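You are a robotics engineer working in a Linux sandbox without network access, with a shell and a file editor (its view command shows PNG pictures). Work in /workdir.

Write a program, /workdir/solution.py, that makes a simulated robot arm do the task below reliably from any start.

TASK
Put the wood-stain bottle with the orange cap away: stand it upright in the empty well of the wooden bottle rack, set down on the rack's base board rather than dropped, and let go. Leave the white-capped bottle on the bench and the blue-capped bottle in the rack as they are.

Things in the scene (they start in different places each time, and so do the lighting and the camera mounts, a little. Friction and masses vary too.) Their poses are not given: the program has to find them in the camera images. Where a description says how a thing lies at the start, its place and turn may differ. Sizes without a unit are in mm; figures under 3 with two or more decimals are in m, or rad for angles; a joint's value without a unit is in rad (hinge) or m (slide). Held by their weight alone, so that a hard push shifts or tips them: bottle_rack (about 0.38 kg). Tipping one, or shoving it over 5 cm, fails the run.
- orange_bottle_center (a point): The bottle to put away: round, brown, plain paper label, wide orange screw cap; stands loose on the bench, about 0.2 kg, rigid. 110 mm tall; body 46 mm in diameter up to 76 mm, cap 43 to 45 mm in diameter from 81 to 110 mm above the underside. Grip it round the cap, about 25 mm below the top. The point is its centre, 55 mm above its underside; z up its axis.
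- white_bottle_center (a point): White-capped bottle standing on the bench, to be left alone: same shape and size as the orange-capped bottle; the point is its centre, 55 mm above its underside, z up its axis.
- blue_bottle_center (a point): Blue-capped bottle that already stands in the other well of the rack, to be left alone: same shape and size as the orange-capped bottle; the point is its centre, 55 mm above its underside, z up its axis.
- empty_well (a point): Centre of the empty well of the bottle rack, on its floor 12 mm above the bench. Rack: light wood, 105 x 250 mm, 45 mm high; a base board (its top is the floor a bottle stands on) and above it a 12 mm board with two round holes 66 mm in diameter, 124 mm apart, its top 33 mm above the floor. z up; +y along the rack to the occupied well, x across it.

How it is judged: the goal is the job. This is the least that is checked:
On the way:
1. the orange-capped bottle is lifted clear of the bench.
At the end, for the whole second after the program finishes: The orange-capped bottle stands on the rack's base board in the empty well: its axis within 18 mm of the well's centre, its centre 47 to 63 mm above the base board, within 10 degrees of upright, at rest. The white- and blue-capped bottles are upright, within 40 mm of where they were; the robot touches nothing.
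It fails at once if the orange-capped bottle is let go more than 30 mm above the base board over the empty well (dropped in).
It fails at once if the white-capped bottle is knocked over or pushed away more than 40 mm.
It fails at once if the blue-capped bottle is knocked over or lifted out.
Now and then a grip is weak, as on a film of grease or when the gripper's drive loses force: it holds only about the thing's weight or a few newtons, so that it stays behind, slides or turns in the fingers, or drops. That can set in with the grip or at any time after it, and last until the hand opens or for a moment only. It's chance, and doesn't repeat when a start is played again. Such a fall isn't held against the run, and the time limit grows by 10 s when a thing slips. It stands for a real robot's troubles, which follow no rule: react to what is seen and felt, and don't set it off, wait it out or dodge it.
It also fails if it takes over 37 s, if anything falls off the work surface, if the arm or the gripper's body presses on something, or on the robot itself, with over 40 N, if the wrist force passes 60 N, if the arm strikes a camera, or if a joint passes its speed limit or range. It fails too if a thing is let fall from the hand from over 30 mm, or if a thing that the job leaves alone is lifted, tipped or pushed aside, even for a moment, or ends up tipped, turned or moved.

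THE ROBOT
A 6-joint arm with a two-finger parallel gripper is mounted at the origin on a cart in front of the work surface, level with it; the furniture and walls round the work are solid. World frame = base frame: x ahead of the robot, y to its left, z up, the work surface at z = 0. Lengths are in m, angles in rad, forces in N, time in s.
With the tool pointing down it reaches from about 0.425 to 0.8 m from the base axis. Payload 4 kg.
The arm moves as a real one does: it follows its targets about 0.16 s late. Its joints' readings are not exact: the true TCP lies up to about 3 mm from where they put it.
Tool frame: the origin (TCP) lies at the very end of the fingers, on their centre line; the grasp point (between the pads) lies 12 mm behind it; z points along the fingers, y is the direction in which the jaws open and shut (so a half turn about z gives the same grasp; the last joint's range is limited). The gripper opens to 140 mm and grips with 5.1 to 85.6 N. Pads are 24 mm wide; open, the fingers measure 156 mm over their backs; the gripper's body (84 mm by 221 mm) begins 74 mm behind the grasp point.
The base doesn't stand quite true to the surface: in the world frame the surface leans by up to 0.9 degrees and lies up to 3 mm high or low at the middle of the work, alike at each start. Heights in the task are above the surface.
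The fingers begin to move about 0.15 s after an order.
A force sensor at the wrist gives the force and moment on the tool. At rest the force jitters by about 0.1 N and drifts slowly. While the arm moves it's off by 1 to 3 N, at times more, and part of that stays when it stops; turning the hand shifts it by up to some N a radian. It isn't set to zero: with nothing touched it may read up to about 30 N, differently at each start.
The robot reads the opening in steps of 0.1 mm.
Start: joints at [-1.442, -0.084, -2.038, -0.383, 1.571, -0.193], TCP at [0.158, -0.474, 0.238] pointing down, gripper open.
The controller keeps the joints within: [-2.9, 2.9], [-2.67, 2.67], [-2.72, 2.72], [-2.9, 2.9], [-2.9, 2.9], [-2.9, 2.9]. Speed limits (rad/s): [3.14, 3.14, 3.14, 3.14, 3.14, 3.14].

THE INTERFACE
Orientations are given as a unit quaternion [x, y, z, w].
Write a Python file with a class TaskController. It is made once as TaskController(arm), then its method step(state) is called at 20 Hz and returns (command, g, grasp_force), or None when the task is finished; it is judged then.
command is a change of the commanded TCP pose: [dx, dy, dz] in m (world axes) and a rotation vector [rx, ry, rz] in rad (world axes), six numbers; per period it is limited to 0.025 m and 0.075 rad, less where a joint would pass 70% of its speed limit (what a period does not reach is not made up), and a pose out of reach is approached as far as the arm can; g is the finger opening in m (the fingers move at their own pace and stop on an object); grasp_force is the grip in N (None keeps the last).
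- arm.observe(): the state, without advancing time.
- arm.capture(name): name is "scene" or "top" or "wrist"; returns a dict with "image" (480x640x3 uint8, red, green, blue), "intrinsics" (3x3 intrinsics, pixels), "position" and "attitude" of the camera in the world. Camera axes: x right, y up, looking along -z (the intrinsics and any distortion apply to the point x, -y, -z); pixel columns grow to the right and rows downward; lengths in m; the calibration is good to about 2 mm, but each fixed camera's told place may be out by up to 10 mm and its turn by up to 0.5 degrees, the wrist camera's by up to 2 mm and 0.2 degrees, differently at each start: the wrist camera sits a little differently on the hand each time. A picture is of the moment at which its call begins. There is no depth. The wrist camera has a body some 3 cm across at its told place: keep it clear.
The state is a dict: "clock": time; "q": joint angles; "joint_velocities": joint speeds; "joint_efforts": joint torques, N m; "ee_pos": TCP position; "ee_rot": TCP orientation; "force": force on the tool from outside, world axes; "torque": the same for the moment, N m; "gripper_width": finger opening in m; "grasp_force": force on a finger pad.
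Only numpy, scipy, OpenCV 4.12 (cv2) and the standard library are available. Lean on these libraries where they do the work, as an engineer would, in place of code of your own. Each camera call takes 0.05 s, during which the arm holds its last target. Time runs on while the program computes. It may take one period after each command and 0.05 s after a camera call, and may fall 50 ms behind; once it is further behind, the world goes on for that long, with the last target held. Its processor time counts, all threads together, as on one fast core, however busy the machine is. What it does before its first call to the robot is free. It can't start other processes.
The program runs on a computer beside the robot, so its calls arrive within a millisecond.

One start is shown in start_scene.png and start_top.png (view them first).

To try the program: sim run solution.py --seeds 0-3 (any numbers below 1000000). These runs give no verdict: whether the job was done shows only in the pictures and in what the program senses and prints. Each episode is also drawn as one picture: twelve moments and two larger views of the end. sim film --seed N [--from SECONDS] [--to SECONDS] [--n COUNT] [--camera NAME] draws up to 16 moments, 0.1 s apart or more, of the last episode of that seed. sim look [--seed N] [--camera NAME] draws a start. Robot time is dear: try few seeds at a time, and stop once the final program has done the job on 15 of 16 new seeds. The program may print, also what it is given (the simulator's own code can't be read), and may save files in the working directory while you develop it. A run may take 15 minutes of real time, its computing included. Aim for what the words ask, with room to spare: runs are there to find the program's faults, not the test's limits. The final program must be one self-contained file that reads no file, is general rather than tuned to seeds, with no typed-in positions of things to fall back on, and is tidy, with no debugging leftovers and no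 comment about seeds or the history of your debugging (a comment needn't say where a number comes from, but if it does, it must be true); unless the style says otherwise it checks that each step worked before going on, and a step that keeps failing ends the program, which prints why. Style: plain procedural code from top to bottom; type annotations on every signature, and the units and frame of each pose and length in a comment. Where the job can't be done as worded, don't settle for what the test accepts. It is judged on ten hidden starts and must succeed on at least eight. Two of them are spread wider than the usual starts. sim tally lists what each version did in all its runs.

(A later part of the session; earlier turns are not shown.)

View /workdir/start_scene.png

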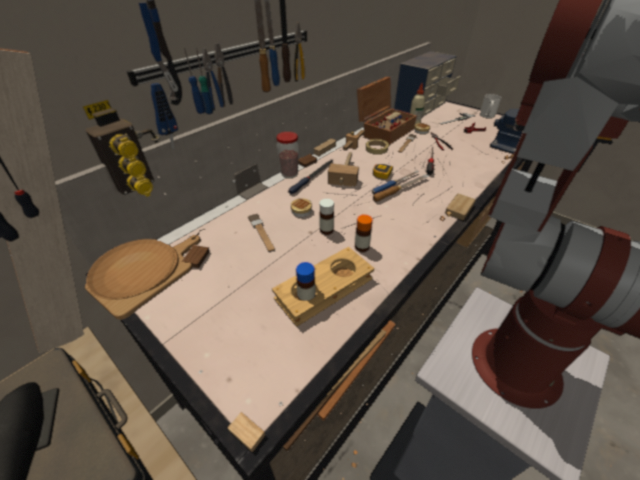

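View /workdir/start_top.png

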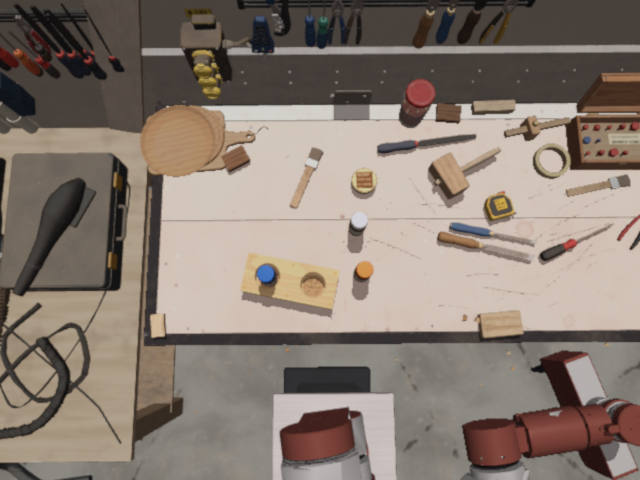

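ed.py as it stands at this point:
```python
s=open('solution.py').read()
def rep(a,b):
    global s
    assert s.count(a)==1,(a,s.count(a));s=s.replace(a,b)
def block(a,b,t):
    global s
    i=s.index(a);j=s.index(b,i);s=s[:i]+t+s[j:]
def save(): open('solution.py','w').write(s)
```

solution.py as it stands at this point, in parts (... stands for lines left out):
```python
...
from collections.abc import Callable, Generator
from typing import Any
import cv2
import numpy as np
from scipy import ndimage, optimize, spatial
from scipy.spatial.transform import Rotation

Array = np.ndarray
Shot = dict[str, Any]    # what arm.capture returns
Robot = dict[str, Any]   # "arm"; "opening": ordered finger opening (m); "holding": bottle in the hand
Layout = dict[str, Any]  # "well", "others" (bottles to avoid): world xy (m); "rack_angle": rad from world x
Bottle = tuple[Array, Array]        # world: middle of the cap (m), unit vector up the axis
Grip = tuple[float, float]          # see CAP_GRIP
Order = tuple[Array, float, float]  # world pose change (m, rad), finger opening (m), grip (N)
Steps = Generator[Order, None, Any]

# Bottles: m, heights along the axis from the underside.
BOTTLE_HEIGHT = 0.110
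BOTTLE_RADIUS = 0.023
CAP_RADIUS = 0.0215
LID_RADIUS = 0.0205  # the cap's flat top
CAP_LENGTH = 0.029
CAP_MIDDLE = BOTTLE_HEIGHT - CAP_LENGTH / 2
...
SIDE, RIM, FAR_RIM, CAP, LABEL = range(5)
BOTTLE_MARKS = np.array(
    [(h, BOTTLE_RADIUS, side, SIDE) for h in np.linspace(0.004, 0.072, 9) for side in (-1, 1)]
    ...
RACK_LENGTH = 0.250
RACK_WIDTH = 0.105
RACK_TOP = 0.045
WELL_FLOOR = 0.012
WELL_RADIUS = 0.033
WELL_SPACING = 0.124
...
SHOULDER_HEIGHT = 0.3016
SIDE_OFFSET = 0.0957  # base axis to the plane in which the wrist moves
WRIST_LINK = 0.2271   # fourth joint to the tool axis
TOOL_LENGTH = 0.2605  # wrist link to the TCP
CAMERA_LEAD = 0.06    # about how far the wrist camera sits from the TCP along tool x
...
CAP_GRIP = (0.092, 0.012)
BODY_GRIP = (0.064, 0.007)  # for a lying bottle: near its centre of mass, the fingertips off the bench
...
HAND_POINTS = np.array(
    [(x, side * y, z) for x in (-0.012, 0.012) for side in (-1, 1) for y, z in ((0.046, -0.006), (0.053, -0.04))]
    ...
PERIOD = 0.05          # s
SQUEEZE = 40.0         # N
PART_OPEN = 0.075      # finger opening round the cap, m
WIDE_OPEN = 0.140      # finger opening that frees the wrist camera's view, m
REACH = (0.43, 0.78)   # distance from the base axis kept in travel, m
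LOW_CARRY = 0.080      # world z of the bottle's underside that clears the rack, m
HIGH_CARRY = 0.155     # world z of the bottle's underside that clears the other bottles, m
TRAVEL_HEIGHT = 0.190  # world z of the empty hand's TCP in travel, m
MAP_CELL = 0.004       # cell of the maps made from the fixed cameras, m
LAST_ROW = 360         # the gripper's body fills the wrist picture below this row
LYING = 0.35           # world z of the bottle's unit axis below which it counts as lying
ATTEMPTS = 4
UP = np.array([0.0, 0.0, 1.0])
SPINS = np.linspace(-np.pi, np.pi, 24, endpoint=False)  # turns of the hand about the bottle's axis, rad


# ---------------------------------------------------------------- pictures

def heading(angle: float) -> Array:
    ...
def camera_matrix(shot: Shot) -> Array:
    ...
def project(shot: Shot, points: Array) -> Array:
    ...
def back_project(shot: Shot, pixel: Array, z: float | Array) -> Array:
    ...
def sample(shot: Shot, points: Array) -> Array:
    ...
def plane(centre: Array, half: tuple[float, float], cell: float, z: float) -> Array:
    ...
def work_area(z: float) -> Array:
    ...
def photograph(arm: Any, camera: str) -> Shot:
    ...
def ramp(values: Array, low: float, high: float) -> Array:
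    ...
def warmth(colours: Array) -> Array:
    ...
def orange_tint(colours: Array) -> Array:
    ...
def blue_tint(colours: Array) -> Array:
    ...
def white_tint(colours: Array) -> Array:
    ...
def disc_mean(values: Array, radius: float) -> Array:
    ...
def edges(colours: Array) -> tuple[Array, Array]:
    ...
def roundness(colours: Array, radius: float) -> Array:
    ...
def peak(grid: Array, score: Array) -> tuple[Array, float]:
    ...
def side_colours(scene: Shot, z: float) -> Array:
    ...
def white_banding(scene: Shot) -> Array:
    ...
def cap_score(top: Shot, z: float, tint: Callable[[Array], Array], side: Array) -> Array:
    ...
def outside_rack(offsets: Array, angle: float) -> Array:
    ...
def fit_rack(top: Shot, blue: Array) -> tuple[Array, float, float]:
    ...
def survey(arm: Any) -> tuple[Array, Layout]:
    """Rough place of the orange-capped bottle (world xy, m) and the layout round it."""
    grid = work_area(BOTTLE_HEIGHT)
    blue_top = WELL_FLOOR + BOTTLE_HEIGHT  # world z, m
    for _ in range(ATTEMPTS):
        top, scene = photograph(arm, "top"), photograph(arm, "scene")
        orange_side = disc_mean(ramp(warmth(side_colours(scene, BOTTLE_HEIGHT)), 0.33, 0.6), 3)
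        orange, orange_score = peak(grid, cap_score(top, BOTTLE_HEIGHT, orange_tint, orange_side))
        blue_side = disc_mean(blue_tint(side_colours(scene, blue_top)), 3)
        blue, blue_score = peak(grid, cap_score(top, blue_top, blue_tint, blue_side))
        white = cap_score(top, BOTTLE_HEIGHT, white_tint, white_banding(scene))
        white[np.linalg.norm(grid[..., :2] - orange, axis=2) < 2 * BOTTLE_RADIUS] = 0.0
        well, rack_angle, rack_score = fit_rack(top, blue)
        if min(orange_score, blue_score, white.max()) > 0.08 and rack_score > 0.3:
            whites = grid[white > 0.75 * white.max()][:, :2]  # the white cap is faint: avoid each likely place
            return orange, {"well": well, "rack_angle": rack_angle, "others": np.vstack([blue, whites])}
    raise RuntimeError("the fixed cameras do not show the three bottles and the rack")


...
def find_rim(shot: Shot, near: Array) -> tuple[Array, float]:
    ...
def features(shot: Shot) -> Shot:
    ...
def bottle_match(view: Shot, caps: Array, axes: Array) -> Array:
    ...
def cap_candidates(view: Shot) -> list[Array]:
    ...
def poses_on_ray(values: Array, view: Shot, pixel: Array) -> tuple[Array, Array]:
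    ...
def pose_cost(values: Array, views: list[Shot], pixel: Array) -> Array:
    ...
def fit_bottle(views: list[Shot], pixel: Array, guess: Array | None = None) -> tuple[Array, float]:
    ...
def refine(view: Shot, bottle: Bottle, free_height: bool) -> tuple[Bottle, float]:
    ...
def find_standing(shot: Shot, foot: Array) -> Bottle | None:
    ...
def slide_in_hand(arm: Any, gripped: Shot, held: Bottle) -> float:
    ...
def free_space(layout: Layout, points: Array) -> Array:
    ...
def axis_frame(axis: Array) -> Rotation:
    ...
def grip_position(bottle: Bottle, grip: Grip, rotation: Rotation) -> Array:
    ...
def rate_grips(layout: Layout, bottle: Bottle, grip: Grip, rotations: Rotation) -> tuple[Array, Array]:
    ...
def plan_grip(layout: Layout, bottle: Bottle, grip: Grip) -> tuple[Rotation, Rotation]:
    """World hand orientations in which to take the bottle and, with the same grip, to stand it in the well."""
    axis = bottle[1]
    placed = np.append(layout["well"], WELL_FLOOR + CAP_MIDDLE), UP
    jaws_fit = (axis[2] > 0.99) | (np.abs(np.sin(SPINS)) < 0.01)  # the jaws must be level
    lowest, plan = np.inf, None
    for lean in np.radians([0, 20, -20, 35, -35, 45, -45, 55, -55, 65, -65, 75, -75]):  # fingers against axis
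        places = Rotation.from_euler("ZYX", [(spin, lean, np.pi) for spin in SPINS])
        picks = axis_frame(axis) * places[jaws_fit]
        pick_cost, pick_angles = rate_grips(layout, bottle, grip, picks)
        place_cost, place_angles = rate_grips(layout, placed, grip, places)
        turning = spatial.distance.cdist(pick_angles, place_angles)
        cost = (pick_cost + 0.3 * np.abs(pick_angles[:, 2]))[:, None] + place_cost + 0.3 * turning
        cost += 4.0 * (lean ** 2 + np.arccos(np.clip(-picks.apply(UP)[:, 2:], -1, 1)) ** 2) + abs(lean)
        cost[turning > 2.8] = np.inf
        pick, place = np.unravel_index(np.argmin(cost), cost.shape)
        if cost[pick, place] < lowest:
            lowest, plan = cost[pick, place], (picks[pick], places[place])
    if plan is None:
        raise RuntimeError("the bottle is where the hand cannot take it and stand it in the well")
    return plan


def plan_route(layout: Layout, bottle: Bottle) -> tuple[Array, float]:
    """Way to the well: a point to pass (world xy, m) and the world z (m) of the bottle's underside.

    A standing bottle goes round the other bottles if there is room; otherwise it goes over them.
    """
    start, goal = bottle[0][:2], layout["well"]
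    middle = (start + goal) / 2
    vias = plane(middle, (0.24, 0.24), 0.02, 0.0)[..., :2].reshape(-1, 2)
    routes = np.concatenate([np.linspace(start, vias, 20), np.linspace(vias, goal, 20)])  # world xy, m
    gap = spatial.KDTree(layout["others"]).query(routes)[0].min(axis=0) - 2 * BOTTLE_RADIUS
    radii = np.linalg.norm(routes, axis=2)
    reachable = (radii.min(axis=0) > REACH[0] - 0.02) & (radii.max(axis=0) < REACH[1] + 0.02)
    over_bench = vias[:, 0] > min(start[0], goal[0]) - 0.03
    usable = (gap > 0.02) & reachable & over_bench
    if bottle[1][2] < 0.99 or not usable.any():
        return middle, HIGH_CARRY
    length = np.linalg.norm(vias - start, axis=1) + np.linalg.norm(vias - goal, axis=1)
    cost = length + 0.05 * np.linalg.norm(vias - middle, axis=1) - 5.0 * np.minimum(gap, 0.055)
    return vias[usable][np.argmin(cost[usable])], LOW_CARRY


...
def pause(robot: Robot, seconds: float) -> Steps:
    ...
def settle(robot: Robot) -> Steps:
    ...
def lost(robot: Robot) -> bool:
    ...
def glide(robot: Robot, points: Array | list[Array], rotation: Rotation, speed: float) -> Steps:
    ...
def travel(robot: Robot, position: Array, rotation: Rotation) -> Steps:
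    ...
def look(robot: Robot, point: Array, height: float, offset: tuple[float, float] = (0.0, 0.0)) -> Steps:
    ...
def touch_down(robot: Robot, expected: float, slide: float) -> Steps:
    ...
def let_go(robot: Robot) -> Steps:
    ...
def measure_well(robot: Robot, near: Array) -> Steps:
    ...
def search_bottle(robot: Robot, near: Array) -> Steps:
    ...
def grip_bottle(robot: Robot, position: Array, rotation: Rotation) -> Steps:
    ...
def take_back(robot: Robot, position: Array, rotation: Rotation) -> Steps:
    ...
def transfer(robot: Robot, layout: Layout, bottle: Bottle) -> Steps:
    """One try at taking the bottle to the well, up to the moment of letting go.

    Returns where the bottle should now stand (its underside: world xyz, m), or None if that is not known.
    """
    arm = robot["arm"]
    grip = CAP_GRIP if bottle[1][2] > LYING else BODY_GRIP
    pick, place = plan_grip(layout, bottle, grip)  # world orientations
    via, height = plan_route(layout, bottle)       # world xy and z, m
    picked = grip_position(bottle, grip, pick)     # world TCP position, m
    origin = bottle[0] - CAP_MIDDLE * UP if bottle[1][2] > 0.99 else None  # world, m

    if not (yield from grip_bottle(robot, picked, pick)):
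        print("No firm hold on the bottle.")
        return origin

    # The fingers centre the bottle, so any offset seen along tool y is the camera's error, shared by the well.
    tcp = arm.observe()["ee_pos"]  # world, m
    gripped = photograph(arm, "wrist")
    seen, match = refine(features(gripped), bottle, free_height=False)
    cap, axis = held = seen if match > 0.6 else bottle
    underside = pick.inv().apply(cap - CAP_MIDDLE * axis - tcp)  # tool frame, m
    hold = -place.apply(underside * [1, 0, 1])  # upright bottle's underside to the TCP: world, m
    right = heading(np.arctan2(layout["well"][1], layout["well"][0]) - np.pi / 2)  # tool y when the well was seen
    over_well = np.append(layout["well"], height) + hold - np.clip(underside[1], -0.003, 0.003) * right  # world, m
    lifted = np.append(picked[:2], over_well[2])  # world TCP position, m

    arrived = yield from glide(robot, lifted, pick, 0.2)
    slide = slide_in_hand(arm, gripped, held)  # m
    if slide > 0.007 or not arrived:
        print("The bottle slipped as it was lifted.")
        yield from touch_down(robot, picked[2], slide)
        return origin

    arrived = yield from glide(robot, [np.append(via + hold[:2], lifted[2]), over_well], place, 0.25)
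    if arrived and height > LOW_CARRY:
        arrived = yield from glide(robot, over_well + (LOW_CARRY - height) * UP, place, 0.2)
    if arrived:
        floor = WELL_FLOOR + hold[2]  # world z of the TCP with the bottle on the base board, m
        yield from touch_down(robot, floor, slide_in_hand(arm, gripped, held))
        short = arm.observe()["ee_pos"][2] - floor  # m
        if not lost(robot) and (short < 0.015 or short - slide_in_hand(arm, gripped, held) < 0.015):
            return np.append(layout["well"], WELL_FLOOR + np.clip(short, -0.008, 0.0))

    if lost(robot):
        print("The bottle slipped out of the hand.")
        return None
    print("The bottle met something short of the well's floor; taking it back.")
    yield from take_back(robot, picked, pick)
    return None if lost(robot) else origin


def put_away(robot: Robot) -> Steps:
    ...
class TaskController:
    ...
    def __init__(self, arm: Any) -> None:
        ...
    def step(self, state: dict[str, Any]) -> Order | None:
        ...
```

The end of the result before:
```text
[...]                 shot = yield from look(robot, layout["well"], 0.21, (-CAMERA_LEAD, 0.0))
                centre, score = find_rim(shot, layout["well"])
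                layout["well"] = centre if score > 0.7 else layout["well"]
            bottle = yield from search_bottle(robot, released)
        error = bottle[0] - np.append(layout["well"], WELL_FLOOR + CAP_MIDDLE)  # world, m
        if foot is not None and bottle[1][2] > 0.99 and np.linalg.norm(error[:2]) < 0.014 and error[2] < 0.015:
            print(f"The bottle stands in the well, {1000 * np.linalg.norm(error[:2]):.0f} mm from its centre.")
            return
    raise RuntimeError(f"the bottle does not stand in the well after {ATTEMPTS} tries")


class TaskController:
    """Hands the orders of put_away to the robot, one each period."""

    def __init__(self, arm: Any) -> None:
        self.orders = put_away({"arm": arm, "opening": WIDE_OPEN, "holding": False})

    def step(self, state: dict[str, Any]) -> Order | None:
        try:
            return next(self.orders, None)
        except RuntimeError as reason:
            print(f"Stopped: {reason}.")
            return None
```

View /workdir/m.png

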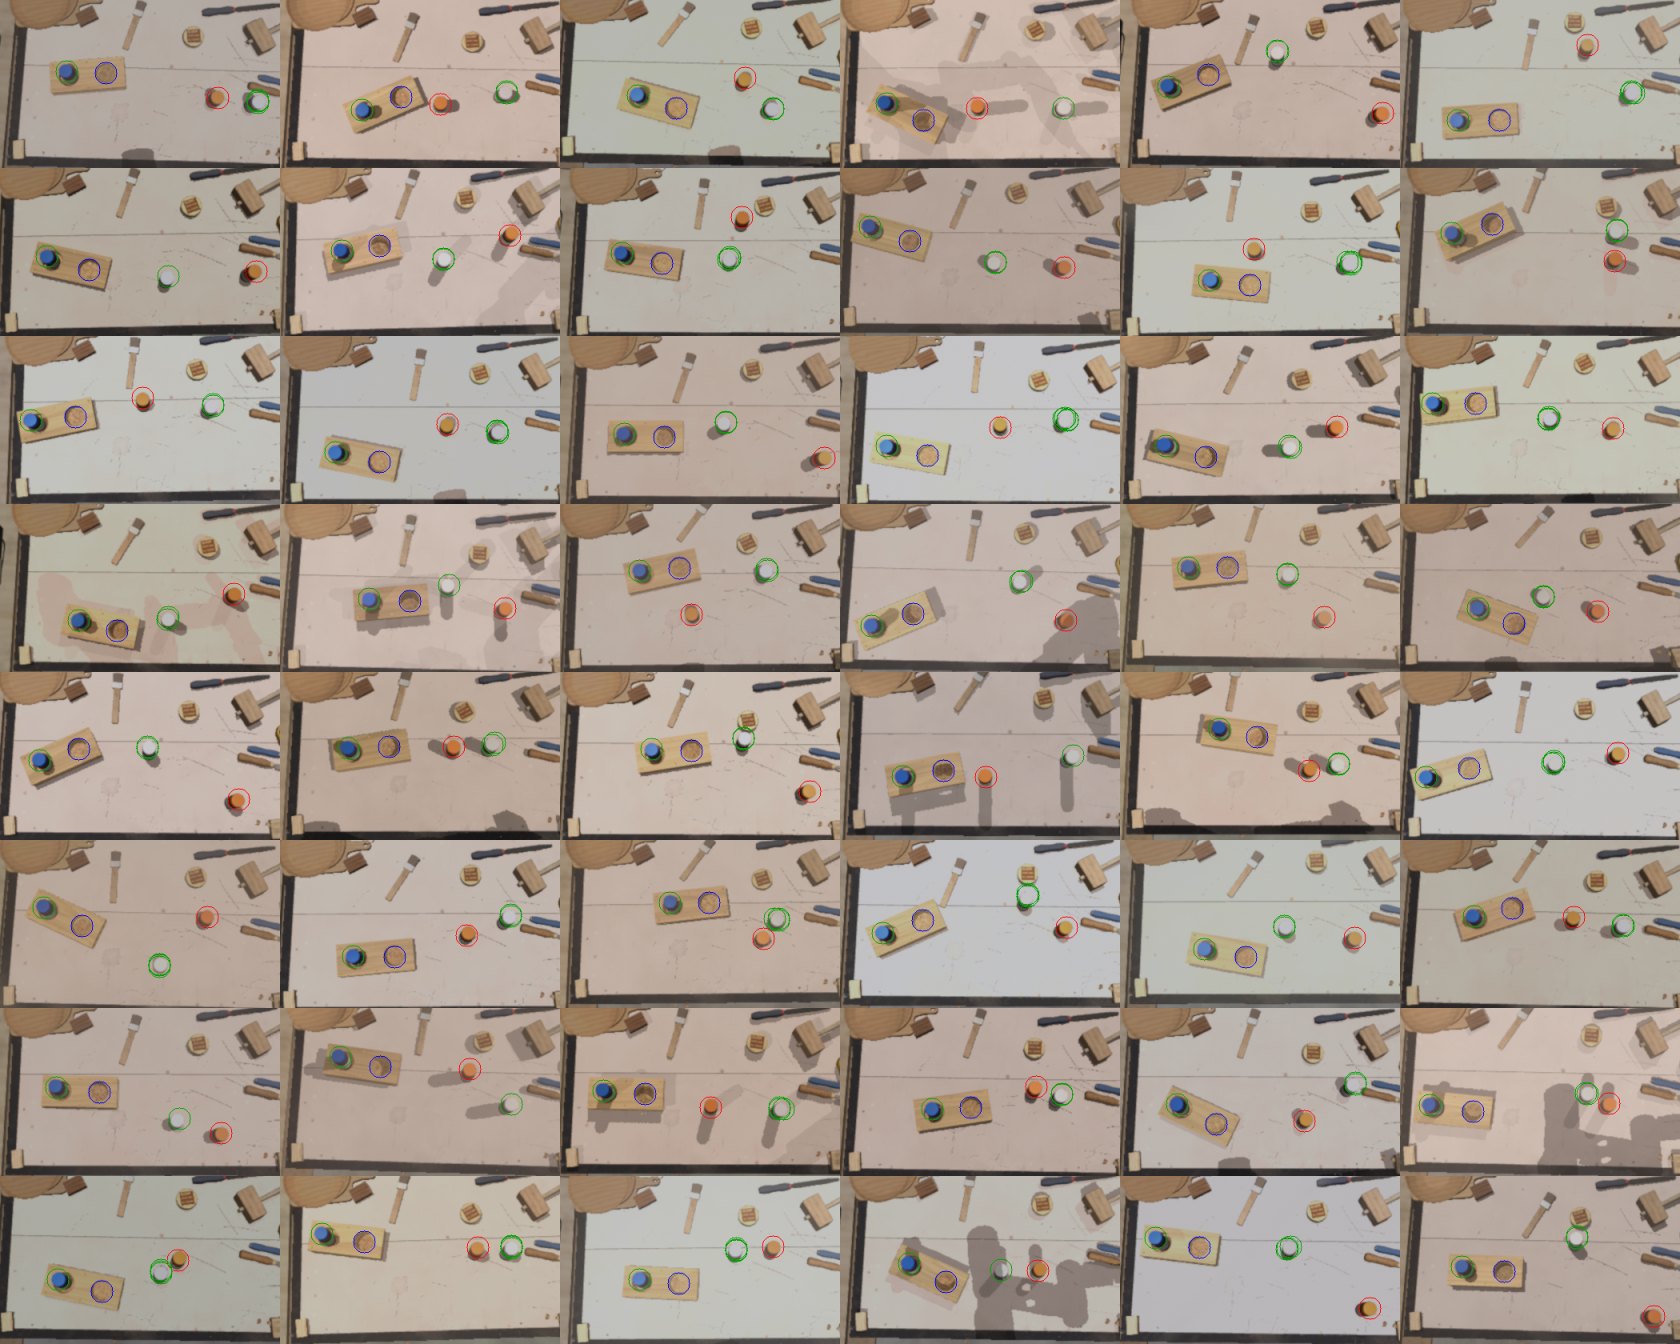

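```bash
cd /workdir; python3 - <<'E'
from ed import *
rep('''Layout = dict[str, Any]  # "well", "others" (bottles to avoid): world xy (m); "rack_angle": rad from world x
''','''# "well", "others" (bottles to avoid): world xy (m); "rack_angle": rad from world x; "sure": white cap clearly seen
Layout = dict[str, Any]
''')
rep("min(orange_score, blue_score, white.max()) > 0.08","min(orange_score, blue_score) > 0.08")
rep('''"others": np.vstack([blue, whites])}''','''"others": np.vstack([blue, whites]),
                            "sure": white.max() > 0.33}''')
rep("do not show the three bottles and the rack","do not show the orange cap, the blue cap and the rack")
rep("if bottle[1][2] < 0.99 or not usable.any():",'if bottle[1][2] < 0.99 or not layout["sure"] or not usable.any():')
rep("goes round the other bottles if there is room; otherwise it goes over them.","goes round the other bottles if they are clearly seen and leave room, else over them.")
s=open('solution.py').read()
import ed
ed.s=ed.s.replace("[2] > 0.99","[2] > STANDING").replace("[2] < 0.99","[2] < STANDING")
rep("ATTEMPTS = 4\n","STANDING = 0.99        # and above which it counts as standing\nATTEMPTS = 4\n")
save()
E
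awk 'length>120' solution.py; sim run solution.py --seeds 1000-1007
```

```text
seed 1000: ran (15.61 s, 0.11 s of it while the program computed)
  peaks (forces smoothed over 0.04 s; joint_speed as a share of its limit): {'wrist_N': 10.03, 'joint_speed': 0.35}
  printed:
    The bottle stands in the well, 2 mm from its centre.
seed 1001: ran (16.03 s, 0.18 s of it while the program computed)
  peaks (forces smoothed over 0.04 s; joint_speed as a share of its limit): {'wrist_N': 7.47, 'joint_speed': 0.35}
  printed:
    The bottle stands in the well, 0 mm from its centre.
seed 1002: ran (17.36 s, 0.21 s of it while the program computed)
  peaks (forces smoothed over 0.04 s; joint_speed as a share of its limit): {'wrist_N': 10.62, 'joint_speed': 0.35}
  printed:
    The bottle stands in the well, 2 mm from its centre.
seed 1003: ran (17.06 s, 0.16 s of it while the program computed)
  peaks (forces smoothed over 0.04 s; joint_speed as a share of its limit): {'wrist_N': 12.51, 'joint_speed': 0.35}
  printed:
    The bottle stands in the well, 2 mm from its centre.
seed 1004: ran (15.11 s, 0.16 s of it while the program computed)
  peaks (forces smoothed over 0.04 s; joint_speed as a share of its limit): {'wrist_N': 11.11, 'joint_speed': 0.35}
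  printed:
    The bottle stands in the well, 3 mm from its centre.
seed 1005: ran (16.88 s, 0.18 s of it while the program computed)
  peaks (forces smoothed over 0.04 s; joint_speed as a share of its limit): {'wrist_N': 10.42, 'joint_speed': 0.35}
  printed:
    The bottle stands in the well, 1 mm from its centre.
seed 1006: ran (15.88 s, 0.13 s of it while the program computed)
  peaks (forces smoothed over 0.04 s; joint_speed as a share of its limit): {'wrist_N': 11.3, 'joint_speed': 0.34}
  printed:
    The bottle stands in the well, 2 mm from its centre.
seed 1007: ran (16.75 s, 0.1 s of it while the program computed)
  peaks (forces smoothed over 0.04 s; joint_speed as a share of its limit): {'wrist_N': 12.98, 'joint_speed': 0.35}
  printed:
    The bottle stands in the well, 2 mm from its centre.
seed 1000 drawn, picture: /workdir/pics/film_30_1000.png
seed 1001 drawn, picture: /workdir/pics/film_30_1001.png
seed 1002 drawn, picture: /workdir/pics/film_30_1002.png
seed 1003 drawn, picture: /workdir/pics/film_30_1003.png
seed 1004 drawn, picture: /workdir/pics/film_30_1004.png
seed 1005 drawn, picture: /workdir/pics/film_30_1005.png
seed 1006 drawn, picture: /workdir/pics/film_30_1006.png
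seed 1007 drawn, picture: /workdir/pics/film_30_1007.png
8 run
```

```bash
cd /workdir; sim run solution.py --seeds 1008-1015 | grep -v drawn; python3 - <<'E'
import cv2,glob,numpy as np
T=[]
for s in range(1000,1016):
    i=cv2.imread(glob.glob(f'pics/film_*_{s}.png')[0])
    z=lambda x:cv2.resize(x[70:190,60:220],(320,240),interpolation=2)
    T.append(np.hstack([z(i[:225,:300]),z(i[450:675,900:]),cv2.resize(i[675:,:600],(320,240),interpolation=3)]))
cv2.imwrite('m.png',np.hstack([np.vstack(T[:8]),np.vstack(T[8:])]))
E
sim tally
```

View /workdir/m.png

```text
seed 1008: ran (17.37 s, 0.17 s of it while the program computed)
  peaks (forces smoothed over 0.04 s; joint_speed as a share of its limit): {'wrist_N': 11.24, 'joint_speed': 0.35}
  printed:
    The bottle stands in the well, 1 mm from its centre.
seed 1009: ran (18.43 s, 0.13 s of it while the program computed)
  peaks (forces smoothed over 0.04 s; joint_speed as a share of its limit): {'wrist_N': 4.41, 'joint_speed': 0.35}
  printed:
    The bottle stands in the well, 1 mm from its centre.
seed 1010: ran (17.42 s, 0.12 s of it while the program computed)
  peaks (forces smoothed over 0.04 s; joint_speed as a share of its limit): {'wrist_N': 13.45, 'joint_speed': 0.35}
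  printed:
    The bottle stands in the well, 3 mm from its centre.
seed 1011: ran (17.34 s, 0.14 s of it while the program computed)
  peaks (forces smoothed over 0.04 s; joint_speed as a share of its limit): {'wrist_N': 12.95, 'joint_speed': 0.37}
  printed:
    The bottle stands in the well, 3 mm from its centre.
seed 1012: ran (15.67 s, 0.12 s of it while the program computed)
  peaks (forces smoothed over 0.04 s; joint_speed as a share of its limit): {'wrist_N': 8.84, 'joint_speed': 0.35}
  printed:
    The bottle stands in the well, 2 mm from its centre.
seed 1013: ran (17.64 s, 0.19 s of it while the program computed)
  peaks (forces smoothed over 0.04 s; joint_speed as a share of its limit): {'wrist_N': 6.74, 'joint_speed': 0.35}
  printed:
    The bottle stands in the well, 2 mm from its centre.
seed 1014: ran (18.1 s, 0.15 s of it while the program computed)
  peaks (forces smoothed over 0.04 s; joint_speed as a share of its limit): {'wrist_N': 7.74, 'joint_speed': 0.35}
  printed:
    The bottle stands in the well, 1 mm from its centre.
seed 1015: ran (16.78 s, 0.18 s of it while the program computed)
  peaks (forces smoothed over 0.04 s; joint_speed as a share of its limit): {'wrist_N': 9.63, 'joint_speed': 0.35}
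  printed:
    The bottle stands in the well, 3 mm from its centre.
8 run
versions 1-2: 3 runs
version 3, t.py: 1 runs, on seeds 23; peak wrist force 14 N, highest fall 0 mm, largest shift of a thing to be left alone 0 mm
version 4, t.py: 4 runs, on seeds 9-10,22,48; peak wrist force 12 N, highest fall 0 mm, largest shift of a thing to be left alone 0 mm
version 5, t.py: 3 runs, on seeds 13-15; peak wrist force 41 N, highest fall 53 mm, largest shift of a thing to be left alone 0 mm
version 6, t.py: 3 runs, on seeds 13-15; peak wrist force 28 N, highest fall 62 mm, largest shift of a thing to be left alone 0 mm
version 7, t.py: 1 runs, on seeds 13; peak wrist force 2 N, highest fall 0 mm, largest shift of a thing to be left alone 0 mm
version 8, t.py: 1 runs, on seeds 19; peak wrist force 2 N, highest fall 0 mm, largest shift of a thing to be left alone 0 mm
version 9, t.py: 1 runs, on seeds 2; peak wrist force 2 N, highest fall 0 mm, largest shift of a thing to be left alone 0 mm
version 10, t.py: 1 runs, on seeds 19; peak wrist force 9 N, highest fall 17 mm, largest shift of a thing to be left alone 1 mm
version 11, t.py: 1 runs, on seeds 13; peak wrist force 10 N, highest fall 0 mm, largest shift of a thing to be left alone 0 mm
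version 12, t.py: 1 runs, on seeds 2; peak wrist force 10 N, highest fall 7 mm, largest shift of a thing to be left alone 0 mm
version 13, t.py: 2 runs, on seeds 20-21; peak wrist force 12 N, highest fall 71 mm, largest shift of a thing to be left alone 0 mm
version 14, solution.py as it stands: 16 runs, on seeds 1000-1015; peak wrist force 13 N, highest fall 0 mm, largest shift of a thing to be left alone 0 mm
```

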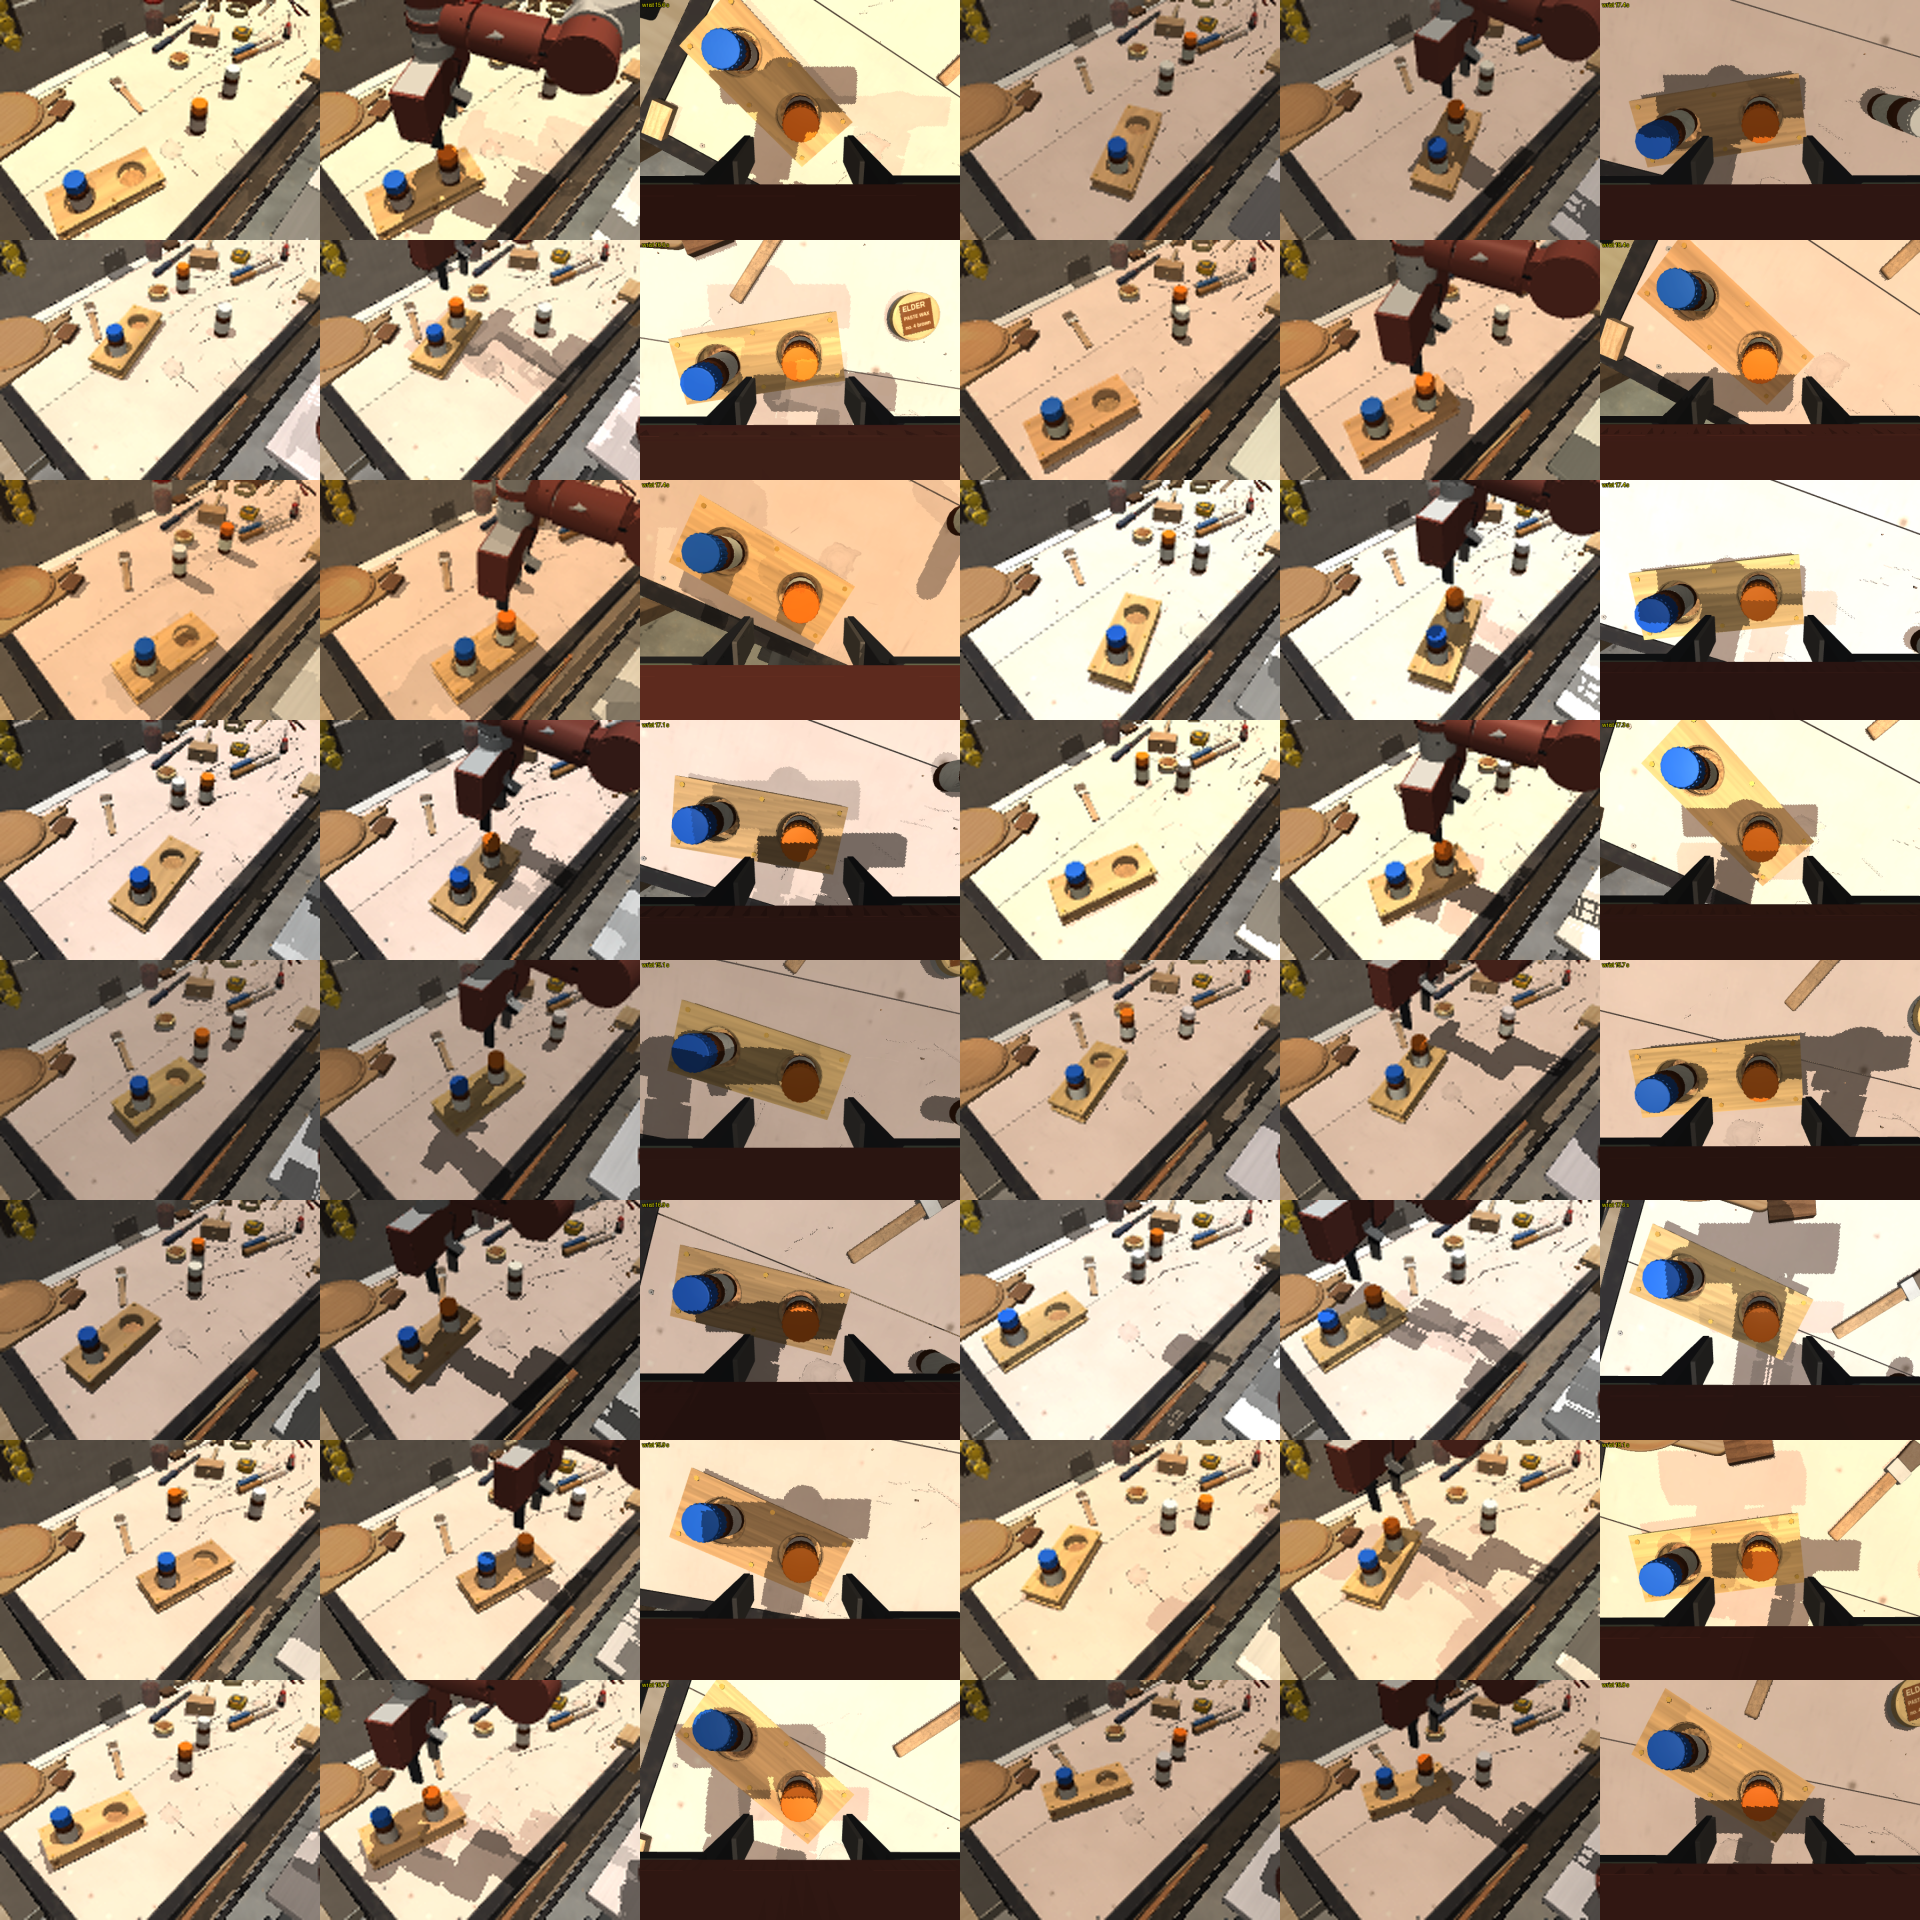

